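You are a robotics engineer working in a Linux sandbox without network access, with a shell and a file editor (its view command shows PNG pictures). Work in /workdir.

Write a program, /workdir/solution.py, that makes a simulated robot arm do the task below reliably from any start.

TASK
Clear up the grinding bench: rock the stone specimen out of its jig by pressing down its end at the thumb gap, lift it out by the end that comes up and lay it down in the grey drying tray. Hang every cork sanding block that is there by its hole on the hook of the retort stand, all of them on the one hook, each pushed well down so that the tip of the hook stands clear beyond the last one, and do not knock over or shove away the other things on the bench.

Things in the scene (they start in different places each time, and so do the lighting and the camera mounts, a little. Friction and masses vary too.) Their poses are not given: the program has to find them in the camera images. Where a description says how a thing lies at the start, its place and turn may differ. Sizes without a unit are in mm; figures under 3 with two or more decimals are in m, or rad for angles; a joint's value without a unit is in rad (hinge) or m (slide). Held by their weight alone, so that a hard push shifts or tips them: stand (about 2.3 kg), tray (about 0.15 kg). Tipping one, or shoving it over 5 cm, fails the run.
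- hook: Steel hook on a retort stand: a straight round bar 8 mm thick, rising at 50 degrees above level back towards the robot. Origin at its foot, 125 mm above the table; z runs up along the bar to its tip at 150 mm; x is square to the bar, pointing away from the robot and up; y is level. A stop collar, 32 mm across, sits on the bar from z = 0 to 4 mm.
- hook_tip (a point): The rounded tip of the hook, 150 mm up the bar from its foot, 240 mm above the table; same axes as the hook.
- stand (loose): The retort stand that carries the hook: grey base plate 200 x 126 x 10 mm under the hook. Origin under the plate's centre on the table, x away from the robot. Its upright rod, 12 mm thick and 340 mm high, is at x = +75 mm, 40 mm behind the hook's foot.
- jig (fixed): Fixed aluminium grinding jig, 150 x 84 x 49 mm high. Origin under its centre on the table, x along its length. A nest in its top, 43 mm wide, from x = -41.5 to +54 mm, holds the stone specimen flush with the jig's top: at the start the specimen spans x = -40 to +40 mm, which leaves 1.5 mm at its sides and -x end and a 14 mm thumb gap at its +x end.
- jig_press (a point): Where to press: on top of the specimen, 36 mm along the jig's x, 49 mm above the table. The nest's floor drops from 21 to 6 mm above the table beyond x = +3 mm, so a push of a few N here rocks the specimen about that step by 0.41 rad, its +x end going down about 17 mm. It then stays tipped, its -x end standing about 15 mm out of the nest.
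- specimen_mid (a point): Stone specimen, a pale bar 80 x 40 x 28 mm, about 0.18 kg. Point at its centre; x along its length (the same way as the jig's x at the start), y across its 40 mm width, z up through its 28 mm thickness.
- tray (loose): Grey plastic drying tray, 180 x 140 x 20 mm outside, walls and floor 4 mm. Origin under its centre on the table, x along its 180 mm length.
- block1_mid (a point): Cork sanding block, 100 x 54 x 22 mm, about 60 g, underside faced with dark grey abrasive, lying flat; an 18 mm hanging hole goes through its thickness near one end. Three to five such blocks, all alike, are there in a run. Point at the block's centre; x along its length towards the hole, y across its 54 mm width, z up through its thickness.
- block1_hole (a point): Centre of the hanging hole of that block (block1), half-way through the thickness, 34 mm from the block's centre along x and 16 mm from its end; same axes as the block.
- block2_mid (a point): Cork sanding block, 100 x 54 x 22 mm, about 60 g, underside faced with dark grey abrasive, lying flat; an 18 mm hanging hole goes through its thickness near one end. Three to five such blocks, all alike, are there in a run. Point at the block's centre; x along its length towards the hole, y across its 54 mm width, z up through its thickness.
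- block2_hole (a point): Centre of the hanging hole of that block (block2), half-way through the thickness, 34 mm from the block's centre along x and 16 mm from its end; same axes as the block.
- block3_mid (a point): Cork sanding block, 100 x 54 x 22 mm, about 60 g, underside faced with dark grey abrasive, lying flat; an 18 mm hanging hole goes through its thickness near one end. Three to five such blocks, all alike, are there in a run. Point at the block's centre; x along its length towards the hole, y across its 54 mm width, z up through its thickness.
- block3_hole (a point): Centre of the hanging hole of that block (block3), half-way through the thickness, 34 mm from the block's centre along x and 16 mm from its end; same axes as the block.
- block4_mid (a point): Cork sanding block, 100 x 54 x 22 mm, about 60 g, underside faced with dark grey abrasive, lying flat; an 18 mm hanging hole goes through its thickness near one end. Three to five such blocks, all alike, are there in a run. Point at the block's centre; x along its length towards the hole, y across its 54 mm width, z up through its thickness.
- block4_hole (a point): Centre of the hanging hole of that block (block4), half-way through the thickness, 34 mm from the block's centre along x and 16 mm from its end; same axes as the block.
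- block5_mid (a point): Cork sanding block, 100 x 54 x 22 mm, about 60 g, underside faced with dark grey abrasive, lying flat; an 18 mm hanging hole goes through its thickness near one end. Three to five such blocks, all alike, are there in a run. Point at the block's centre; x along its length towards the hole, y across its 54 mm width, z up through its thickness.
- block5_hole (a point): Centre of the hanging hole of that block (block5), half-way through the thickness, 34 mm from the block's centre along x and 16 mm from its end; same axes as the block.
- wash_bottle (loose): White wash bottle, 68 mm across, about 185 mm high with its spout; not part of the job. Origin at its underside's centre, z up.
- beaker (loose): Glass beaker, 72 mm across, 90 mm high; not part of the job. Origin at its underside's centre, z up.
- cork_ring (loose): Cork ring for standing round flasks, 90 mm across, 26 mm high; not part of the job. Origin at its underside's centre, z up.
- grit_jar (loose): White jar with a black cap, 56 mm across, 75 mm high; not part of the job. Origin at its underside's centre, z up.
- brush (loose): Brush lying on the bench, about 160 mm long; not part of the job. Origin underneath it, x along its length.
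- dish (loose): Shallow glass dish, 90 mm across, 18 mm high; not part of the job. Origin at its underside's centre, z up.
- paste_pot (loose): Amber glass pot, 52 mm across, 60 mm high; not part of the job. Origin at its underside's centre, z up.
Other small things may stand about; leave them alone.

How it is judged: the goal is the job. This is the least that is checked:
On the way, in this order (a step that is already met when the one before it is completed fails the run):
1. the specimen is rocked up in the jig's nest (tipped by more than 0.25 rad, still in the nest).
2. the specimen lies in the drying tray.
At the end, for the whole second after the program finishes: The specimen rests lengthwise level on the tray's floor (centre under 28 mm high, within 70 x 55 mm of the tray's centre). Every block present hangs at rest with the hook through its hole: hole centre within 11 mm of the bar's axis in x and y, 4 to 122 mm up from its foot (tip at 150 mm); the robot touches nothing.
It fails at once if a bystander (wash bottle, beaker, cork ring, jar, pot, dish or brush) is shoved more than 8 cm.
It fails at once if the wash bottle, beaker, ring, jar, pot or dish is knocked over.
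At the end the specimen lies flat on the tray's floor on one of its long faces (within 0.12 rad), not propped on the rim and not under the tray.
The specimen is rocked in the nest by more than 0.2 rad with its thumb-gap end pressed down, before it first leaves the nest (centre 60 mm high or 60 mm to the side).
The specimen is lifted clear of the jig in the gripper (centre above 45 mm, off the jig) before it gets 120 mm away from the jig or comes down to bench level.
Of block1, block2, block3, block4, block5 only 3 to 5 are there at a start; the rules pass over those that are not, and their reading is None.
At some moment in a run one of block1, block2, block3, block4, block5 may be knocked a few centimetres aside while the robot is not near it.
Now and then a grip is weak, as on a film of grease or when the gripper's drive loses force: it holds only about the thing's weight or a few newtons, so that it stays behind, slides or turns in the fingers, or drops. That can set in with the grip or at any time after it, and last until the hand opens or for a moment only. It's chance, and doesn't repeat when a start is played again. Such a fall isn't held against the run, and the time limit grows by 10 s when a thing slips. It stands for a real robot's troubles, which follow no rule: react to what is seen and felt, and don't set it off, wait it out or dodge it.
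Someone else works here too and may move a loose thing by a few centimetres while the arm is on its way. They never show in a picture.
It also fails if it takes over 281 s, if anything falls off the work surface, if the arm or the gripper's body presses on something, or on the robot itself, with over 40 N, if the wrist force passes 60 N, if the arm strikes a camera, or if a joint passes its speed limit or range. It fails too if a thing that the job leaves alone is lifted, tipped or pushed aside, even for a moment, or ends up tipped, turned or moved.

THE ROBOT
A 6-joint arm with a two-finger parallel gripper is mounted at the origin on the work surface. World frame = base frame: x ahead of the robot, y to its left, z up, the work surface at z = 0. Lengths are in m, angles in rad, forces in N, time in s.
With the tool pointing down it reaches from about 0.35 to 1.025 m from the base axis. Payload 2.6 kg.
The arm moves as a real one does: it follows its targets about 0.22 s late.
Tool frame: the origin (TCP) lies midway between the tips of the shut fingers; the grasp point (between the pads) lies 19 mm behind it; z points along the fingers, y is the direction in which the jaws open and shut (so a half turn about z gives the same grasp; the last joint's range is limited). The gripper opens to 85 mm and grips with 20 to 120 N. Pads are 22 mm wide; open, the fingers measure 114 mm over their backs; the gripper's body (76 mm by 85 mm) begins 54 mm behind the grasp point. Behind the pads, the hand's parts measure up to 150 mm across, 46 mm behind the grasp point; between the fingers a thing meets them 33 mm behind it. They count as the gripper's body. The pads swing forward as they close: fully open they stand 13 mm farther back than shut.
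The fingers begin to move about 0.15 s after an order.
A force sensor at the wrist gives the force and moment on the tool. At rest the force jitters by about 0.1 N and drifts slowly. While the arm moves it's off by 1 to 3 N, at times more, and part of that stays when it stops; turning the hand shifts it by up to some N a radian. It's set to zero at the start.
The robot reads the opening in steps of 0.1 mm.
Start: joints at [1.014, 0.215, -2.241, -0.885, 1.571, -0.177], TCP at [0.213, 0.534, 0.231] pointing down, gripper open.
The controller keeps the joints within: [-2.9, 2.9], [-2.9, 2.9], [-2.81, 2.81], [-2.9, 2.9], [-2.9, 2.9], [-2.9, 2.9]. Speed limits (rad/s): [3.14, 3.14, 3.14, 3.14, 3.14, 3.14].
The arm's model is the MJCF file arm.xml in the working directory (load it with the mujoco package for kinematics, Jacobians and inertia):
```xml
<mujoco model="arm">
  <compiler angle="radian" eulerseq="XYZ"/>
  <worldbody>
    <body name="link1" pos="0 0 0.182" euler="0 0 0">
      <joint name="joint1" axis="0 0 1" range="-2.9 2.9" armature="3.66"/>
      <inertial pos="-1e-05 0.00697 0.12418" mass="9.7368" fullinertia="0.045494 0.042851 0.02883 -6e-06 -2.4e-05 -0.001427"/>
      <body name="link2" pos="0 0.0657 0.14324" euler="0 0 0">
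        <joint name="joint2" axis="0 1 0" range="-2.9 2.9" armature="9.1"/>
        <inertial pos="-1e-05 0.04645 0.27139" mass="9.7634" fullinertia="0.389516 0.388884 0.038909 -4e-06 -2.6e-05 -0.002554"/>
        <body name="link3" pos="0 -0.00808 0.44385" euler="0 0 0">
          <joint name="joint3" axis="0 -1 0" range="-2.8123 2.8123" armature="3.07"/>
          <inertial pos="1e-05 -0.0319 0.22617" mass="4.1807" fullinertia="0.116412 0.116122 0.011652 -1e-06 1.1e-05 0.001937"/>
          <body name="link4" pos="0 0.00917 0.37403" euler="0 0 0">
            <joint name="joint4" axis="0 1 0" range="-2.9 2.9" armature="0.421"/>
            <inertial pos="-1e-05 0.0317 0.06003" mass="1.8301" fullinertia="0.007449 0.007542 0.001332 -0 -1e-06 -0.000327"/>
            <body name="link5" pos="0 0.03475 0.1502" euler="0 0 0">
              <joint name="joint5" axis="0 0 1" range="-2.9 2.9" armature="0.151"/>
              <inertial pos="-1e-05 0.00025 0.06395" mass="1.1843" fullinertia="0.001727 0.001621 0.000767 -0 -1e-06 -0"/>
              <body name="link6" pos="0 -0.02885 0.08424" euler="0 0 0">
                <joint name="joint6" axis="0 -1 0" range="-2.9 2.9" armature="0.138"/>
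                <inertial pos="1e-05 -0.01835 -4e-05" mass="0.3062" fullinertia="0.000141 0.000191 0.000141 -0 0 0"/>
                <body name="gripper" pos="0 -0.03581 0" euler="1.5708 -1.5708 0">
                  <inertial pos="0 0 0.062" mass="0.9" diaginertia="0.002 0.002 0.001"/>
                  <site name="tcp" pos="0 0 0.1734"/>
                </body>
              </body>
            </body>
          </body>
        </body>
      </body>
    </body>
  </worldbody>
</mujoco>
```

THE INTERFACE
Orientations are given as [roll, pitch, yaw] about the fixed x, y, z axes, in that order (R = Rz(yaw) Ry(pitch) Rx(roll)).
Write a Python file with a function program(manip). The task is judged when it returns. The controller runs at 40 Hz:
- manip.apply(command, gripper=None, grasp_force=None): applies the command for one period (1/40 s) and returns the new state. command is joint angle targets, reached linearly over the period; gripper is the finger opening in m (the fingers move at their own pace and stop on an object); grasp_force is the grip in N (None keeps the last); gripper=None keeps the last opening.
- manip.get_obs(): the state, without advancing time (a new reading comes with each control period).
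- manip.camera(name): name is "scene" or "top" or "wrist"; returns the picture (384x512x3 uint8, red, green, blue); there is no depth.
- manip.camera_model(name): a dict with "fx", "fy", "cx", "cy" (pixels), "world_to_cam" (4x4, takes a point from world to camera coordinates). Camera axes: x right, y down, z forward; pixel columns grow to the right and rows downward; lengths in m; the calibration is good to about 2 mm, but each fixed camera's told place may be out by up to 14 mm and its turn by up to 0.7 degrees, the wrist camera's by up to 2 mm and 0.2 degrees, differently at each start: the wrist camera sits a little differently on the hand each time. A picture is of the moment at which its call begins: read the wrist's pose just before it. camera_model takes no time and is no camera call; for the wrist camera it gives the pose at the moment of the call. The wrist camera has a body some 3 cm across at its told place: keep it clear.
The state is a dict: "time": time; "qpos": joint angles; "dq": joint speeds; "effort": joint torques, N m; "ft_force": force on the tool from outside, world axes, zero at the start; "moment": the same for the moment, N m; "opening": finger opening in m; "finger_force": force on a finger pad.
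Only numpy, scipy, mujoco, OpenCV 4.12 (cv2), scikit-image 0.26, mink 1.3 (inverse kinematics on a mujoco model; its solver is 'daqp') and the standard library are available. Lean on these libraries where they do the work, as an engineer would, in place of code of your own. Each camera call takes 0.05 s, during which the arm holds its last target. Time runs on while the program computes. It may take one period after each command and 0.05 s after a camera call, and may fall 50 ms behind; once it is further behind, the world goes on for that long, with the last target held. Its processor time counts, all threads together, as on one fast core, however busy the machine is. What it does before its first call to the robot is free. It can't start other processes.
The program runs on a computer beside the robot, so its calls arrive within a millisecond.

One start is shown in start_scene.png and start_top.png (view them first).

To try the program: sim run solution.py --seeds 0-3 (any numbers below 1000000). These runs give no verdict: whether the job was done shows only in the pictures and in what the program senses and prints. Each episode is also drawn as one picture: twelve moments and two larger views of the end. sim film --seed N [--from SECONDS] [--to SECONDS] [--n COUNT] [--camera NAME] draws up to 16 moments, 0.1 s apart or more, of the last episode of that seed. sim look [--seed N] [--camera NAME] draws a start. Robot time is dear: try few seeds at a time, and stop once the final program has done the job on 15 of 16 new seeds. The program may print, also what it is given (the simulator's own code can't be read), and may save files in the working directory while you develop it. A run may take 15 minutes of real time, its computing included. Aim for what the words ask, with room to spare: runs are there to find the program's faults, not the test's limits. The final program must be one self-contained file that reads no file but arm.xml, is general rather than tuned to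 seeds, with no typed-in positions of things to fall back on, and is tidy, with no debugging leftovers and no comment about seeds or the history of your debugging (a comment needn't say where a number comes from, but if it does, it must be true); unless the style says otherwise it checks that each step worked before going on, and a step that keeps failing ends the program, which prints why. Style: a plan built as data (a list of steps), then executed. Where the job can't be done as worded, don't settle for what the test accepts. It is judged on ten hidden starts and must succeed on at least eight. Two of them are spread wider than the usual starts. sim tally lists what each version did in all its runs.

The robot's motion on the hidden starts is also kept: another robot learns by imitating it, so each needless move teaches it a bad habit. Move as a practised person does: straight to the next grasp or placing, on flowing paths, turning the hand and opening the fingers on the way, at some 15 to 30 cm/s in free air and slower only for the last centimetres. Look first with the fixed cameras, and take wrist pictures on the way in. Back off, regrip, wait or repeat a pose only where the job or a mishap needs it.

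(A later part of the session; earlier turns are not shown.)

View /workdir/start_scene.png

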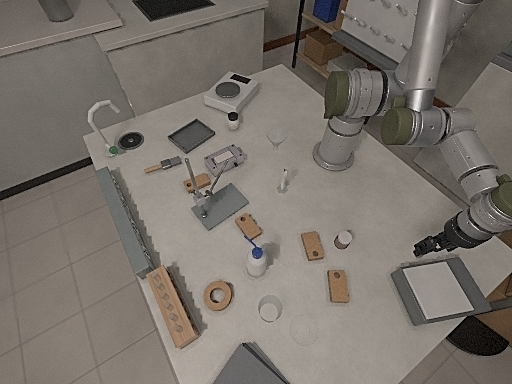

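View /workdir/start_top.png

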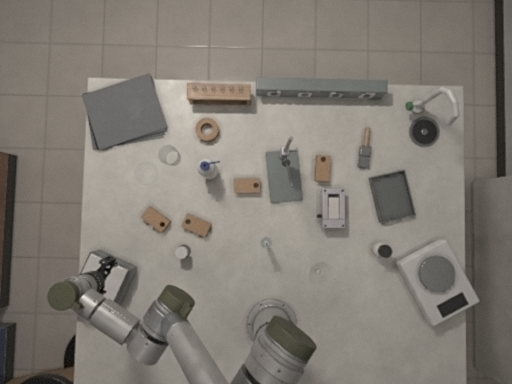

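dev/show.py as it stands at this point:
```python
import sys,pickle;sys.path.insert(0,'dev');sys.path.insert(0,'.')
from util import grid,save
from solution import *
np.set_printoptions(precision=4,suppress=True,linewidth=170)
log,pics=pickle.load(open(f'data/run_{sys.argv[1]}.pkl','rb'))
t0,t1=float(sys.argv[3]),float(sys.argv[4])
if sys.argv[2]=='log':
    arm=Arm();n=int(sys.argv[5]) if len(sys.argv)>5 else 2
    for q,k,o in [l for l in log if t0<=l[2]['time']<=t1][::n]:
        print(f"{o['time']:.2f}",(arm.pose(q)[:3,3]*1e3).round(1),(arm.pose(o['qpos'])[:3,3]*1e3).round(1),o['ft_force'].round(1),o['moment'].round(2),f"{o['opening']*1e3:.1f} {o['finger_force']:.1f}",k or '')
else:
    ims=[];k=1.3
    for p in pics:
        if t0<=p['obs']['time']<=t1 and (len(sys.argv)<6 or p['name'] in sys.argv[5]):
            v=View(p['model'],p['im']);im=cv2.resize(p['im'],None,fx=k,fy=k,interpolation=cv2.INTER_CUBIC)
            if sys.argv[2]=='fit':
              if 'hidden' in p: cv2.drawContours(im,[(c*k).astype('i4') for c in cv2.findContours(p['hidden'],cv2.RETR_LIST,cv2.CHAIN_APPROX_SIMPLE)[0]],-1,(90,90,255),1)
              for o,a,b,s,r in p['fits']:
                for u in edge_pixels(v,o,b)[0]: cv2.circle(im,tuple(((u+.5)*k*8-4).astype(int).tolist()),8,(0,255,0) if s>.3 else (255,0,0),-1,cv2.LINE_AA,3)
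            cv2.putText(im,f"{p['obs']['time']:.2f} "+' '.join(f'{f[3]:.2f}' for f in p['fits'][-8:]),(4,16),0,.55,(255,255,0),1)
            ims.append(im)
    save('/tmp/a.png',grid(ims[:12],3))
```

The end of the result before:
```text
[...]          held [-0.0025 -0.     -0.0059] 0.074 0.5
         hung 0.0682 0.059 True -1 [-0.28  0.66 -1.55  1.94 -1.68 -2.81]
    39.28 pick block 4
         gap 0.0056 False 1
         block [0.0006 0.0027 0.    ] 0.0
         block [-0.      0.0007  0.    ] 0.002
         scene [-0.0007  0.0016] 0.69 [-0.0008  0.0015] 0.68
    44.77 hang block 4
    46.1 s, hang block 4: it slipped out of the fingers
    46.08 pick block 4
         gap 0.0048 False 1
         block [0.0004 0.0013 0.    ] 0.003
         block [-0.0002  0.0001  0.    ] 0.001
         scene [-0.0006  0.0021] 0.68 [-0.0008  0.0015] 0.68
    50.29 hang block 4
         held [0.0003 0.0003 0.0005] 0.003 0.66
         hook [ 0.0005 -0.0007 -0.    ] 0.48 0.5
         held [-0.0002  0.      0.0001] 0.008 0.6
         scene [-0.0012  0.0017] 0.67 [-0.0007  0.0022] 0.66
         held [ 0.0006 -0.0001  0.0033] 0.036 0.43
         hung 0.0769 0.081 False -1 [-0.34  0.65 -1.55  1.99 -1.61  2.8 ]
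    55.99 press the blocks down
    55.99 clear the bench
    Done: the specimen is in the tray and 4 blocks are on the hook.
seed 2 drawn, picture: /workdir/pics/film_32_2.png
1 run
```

View /workdir/pics/film_32_2.png

```bash
cd /workdir; python dev/show.py 1 fit 38 56 wrist; python dev/show.py 1 log 36 38.7 6;python dev/show.py 1 log 53 54.1 2; python dev/show.py 1 log 49 50.2 3
```

View /tmp/a.png

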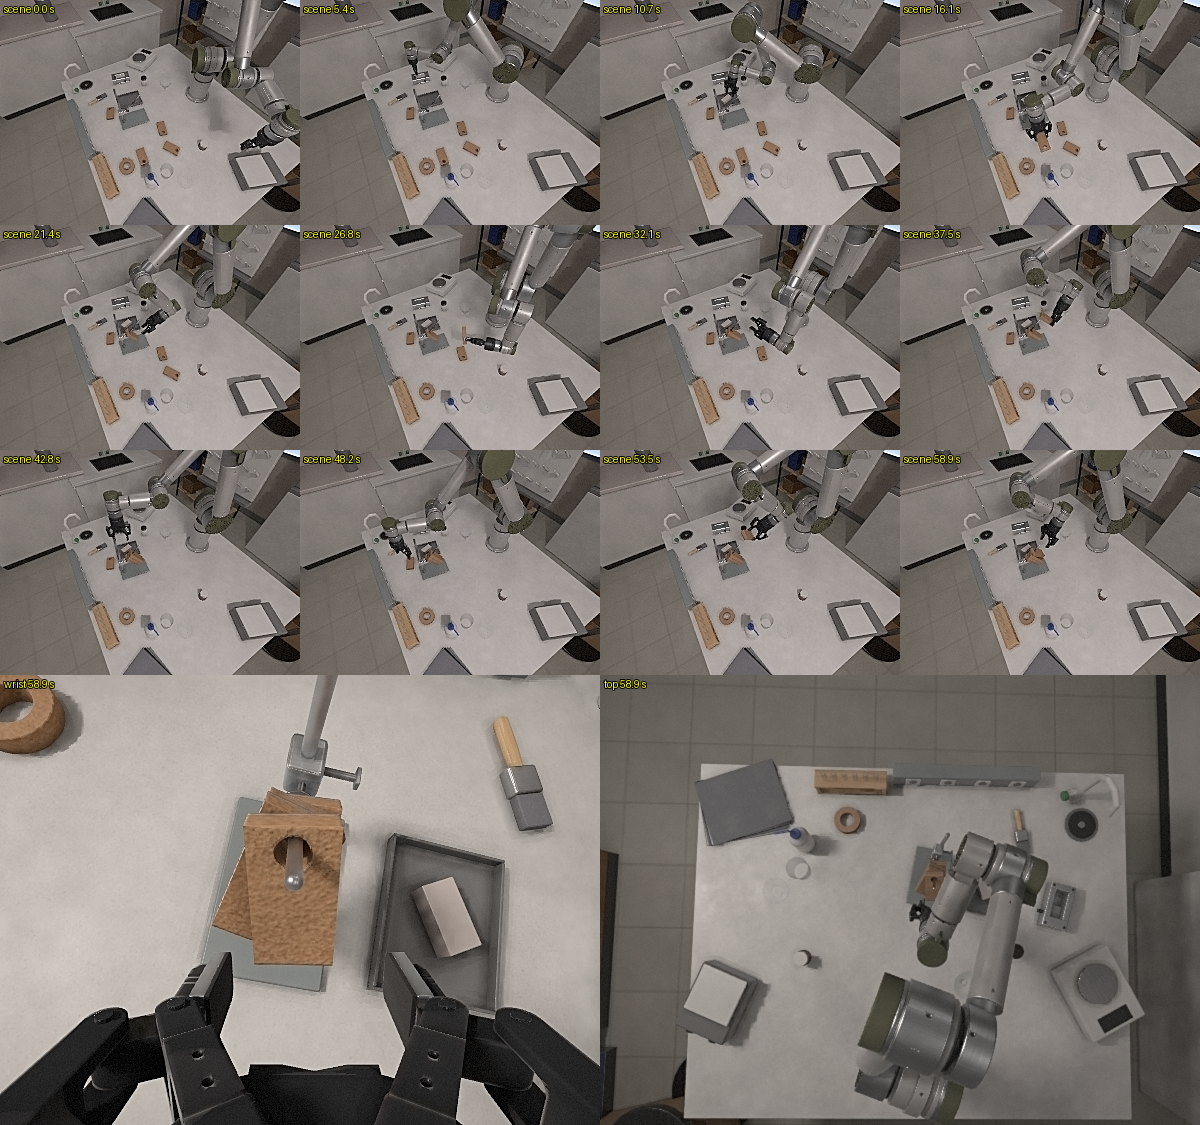

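```text
36.00 [459.1 380.3   1.5] [458.9 379.8   2.3] [-0.5  2.8  0.5] [ 0.01  0.16 -0.04] 69.8 0.0 
36.15 [459.1 380.3   1.5] [459.8 380.2   2.9] [-1.7  1.9  8.7] [-0.23  0.14 -0.05] 53.5 57.7 
36.30 [459.1 380.3   8.8] [460.2 380.6   3.3] [-1.9  2.6  8.1] [-0.19  0.12 -0.11] 51.9 69.3 
36.45 [459.  380.2  33. ] [459.7 380.4   4.5] [-0.8  2.9 -1.9] [ 0.02  0.2  -0.04] 51.6 70.9 
36.60 [458.9 380.1  70.4] [459.9 380.5  23.6] [-0.9  2.6 -1. ] [ 0.01  0.17 -0.05] 51.6 70.8 
36.75 [459.1 375.8 109.5] [460.5 381.   56. ] [-0.1  3.  -0.5] [ 0.02  0.15 -0.05] 51.6 70.8 
36.90 [461.3 349.6 144.1] [460.5 379.1  95.4] [-0.9  4.  -0.6] [ 0.1   0.19 -0.01] 51.6 70.8 
37.05 [464.  322.8 165.5] [461.8 360.7 131.3] [-1.1  2.9  1. ] [ 0.01  0.16 -0.03] 51.6 70.8 
37.20 [467.2 295.3 183.3] [463.4 334.9 155.6] [ 0.9  2.9 -0. ] [-0.06  0.19 -0.02] 51.6 70.8 
37.35 [470.9 266.5 198.7] [466.4 307.7 175.2] [ 0.5  2.5 -0. ] [-0.1   0.24 -0.01] 51.6 70.8 
37.50 [475.6 236.1 212.2] [470.2 279.3 191.8] [1.1 2.  0.4] [-0.14  0.27 -0.01] 51.6 70.8 
37.65 [481.5 203.1 224.2] [474.8 249.4 206.2] [ 0.7  0.7 -0.2] [-0.16  0.32  0.01] 51.6 70.8 
37.80 [490.  165.  234.5] [481.3 217.5 222.3] [-0.5  0.4  1. ] [-0.16  0.34  0.01] 51.6 70.8 
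38.00 [503.  124.3 239.7] [492.5 168.8 235.9] [-1.1 -1.6 -1. ] [-0.28  0.41 -0.07] 51.6 70.8 
38.15 [509.8 109.3 238.9] [501.3 138.6 240.7] [-1.6 -0.3 -0.8] [-0.2   0.48 -0.04] 51.6 70.8 
38.30 [509.8 109.3 238.9] [507.8 118.6 241.3] [-1.8 -1.3 -1.1] [-0.2   0.48 -0.05] 51.6 70.9 
38.45 [509.8 109.3 238.9] [509.7 112.6 241. ] [-1.9  0.  -1. ] [-0.16  0.49 -0.01] 51.6 70.9 
38.60 [509.8 109.3 238.9] [510.2 110.6 240.1] [-1.9  0.  -1.1] [-0.15  0.49 -0.  ] 51.6 70.9 
53.00 [498.6 165.2  36.1] [499.9 166.1  74.7] [-1.3  3.1  1.1] [-0.07  0.14 -0.05] 74.5 0.0 
53.05 [498.3 164.8  29.3] [499.8 166.2  66.7] [-1.5  3.2  0.8] [-0.06  0.13 -0.05] 74.5 0.0 
53.10 [498.2 164.7  24.7] [499.4 166.2  58.3] [-1.3  3.2  0.3] [-0.05  0.14 -0.04] 74.5 0.0 
53.15 [498.3 164.7  21.1] [498.8 166.   49.9] [-0.9  3.3  0.5] [-0.08  0.14 -0.05] 74.5 0.0 
53.20 [498.3 164.7  17.7] [498.1 166.   42.3] [-1.1  2.9 -0.4] [-0.06  0.15 -0.05] 74.5 0.0 
53.25 [498.3 164.7  13.7] [497.7 166.   36. ] [-1.2  3.   0.1] [-0.06  0.15 -0.05] 74.5 0.0 
53.30 [498.3 164.7   9.7] [497.6 165.9  30.9] [-1.1  3.   0.8] [-0.06  0.15 -0.05] 74.5 0.0 
53.35 [498.3 164.7   5.8] [497.6 166.   26.4] [-0.5  3.1  0.6] [-0.06  0.15 -0.05] 74.5 0.0 
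53.40 [498.3 164.7   2.4] [497.7 166.   22.2] [-1.7  2.8  0.7] [-0.06  0.15 -0.04] 74.5 0.0 
53.45 [498.3 164.7   0.7] [497.8 165.9  18.1] [-1.2  2.7  1.1] [-0.07  0.14 -0.04] 74.5 0.0 
53.50 [498.3 164.7   0.8] [497.9 166.   14. ] [-1.4  3.2  0.3] [-0.06  0.15 -0.05] 74.5 0.0 
53.55 [498.3 164.7   1.2] [497.9 165.9  10. ] [-1.   3.5  0. ] [-0.07  0.15 -0.05] 74.5 0.0 
53.60 [498.3 164.7   1.5] [497.8 165.6   6.8] [-1.1  2.6 -0.2] [-0.07  0.15 -0.05] 74.5 0.0 
53.65 [498.3 164.7   1.5] [497.7 165.7   4.8] [-1.4  2.9  0. ] [-0.05  0.15 -0.05] 74.5 0.0 
53.70 [498.3 164.7   1.5] [497.8 165.7   3.8] [-1.   2.9  0.5] [-0.06  0.16 -0.05] 74.5 0.0 {'gripper': 0.0, 'grasp_force': 70}
53.80 [498.3 164.7   1.5] [498.1 165.6   2.9] [-1.2  2.7  0.4] [-0.06  0.15 -0.04] 74.5 0.0 
53.85 [498.3 164.7   1.5] [498.2 165.5   2.6] [-1.   2.8  0.3] [-0.06  0.14 -0.04] 72.2 0.0 
53.90 [498.3 164.7   1.5] [498.3 165.3   2.4] [-1.3  2.5  0.9] [-0.03  0.15 -0.04] 65.3 0.1 
53.95 [498.3 164.7   1.5] [499.1 165.3   3.4] [-3.6  3.2 12.1] [ 0.07  0.35 -0.04] 58.5 65.6 
49.02 [583.1  95.7 158.6] [568.2  92.3 177. ] [-1.8 -0.8 -1. ] [-0.13  0.48 -0.01] 51.2 72.6 
49.09 [587.9  96.8 152.7] [573.6  93.5 170.1] [-1.6 -0.6 -0.4] [-0.12  0.48 -0.01] 51.2 72.6 
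49.17 [591.4  97.6 148.4] [579.   94.8 163.2] [-1.8 -0.5 -1.1] [-0.12  0.47 -0.01] 51.2 72.6 
49.24 [594.9  98.4 144.2] [583.8  95.9 157.1] [-1.4 -0.4 -1.5] [-0.12  0.47 -0.  ] 51.2 72.6 
49.32 [596.8  98.9 141.9] [588.   96.9 152. ] [-1.7 -0.6 -1.3] [-0.11  0.49 -0.01] 51.2 72.6 
49.39 [597.5  99.  141. ] [591.6  97.7 147.6] [-1.6 -0.7 -1.2] [-0.11  0.48 -0.01] 51.2 72.6 
49.47 [598.6  99.3 139.6] [594.1  98.3 144.5] [-2.  -0.5 -1.4] [-0.12  0.48 -0.01] 51.2 72.6 
49.54 [599.8  99.6 138.2] [595.9  98.7 142.6] [-1.9 -0.5 -0.9] [-0.12  0.48 -0.01] 51.2 72.7 
49.62 [601.   99.8 136.8] [597.5  99.  141.3] [-2.8 -0.8  0.4] [-0.14  0.39 -0.05] 51.2 72.8 
49.69 [602.1 100.1 135.3] [598.9  99.3 140. ] [-2.9 -1.1  0.5] [-0.13  0.37 -0.05] 51.2 72.8 
49.77 [603.3 100.4 133.9] [600.2  99.6 138.6] [-3.5 -1.   1.6] [-0.09  0.3  -0.02] 51.2 72.9 
49.84 [604.4 100.7 132.5] [601.5 100.  137.4] [-3.7 -0.9  2.9] [-0.05  0.18  0.01] 51.2 73.1 
49.92 [605.  100.8 131.8] [602.8 100.3 136.3] [-5.1 -0.6  4.9] [ 0.01 -0.    0.04] 51.2 73.3 
49.99 [605.  100.8 131.9] [604.  100.7 135.3] [-7.7 -0.7  6.9] [0.05 0.08 0.09] 51.2 73.7
```

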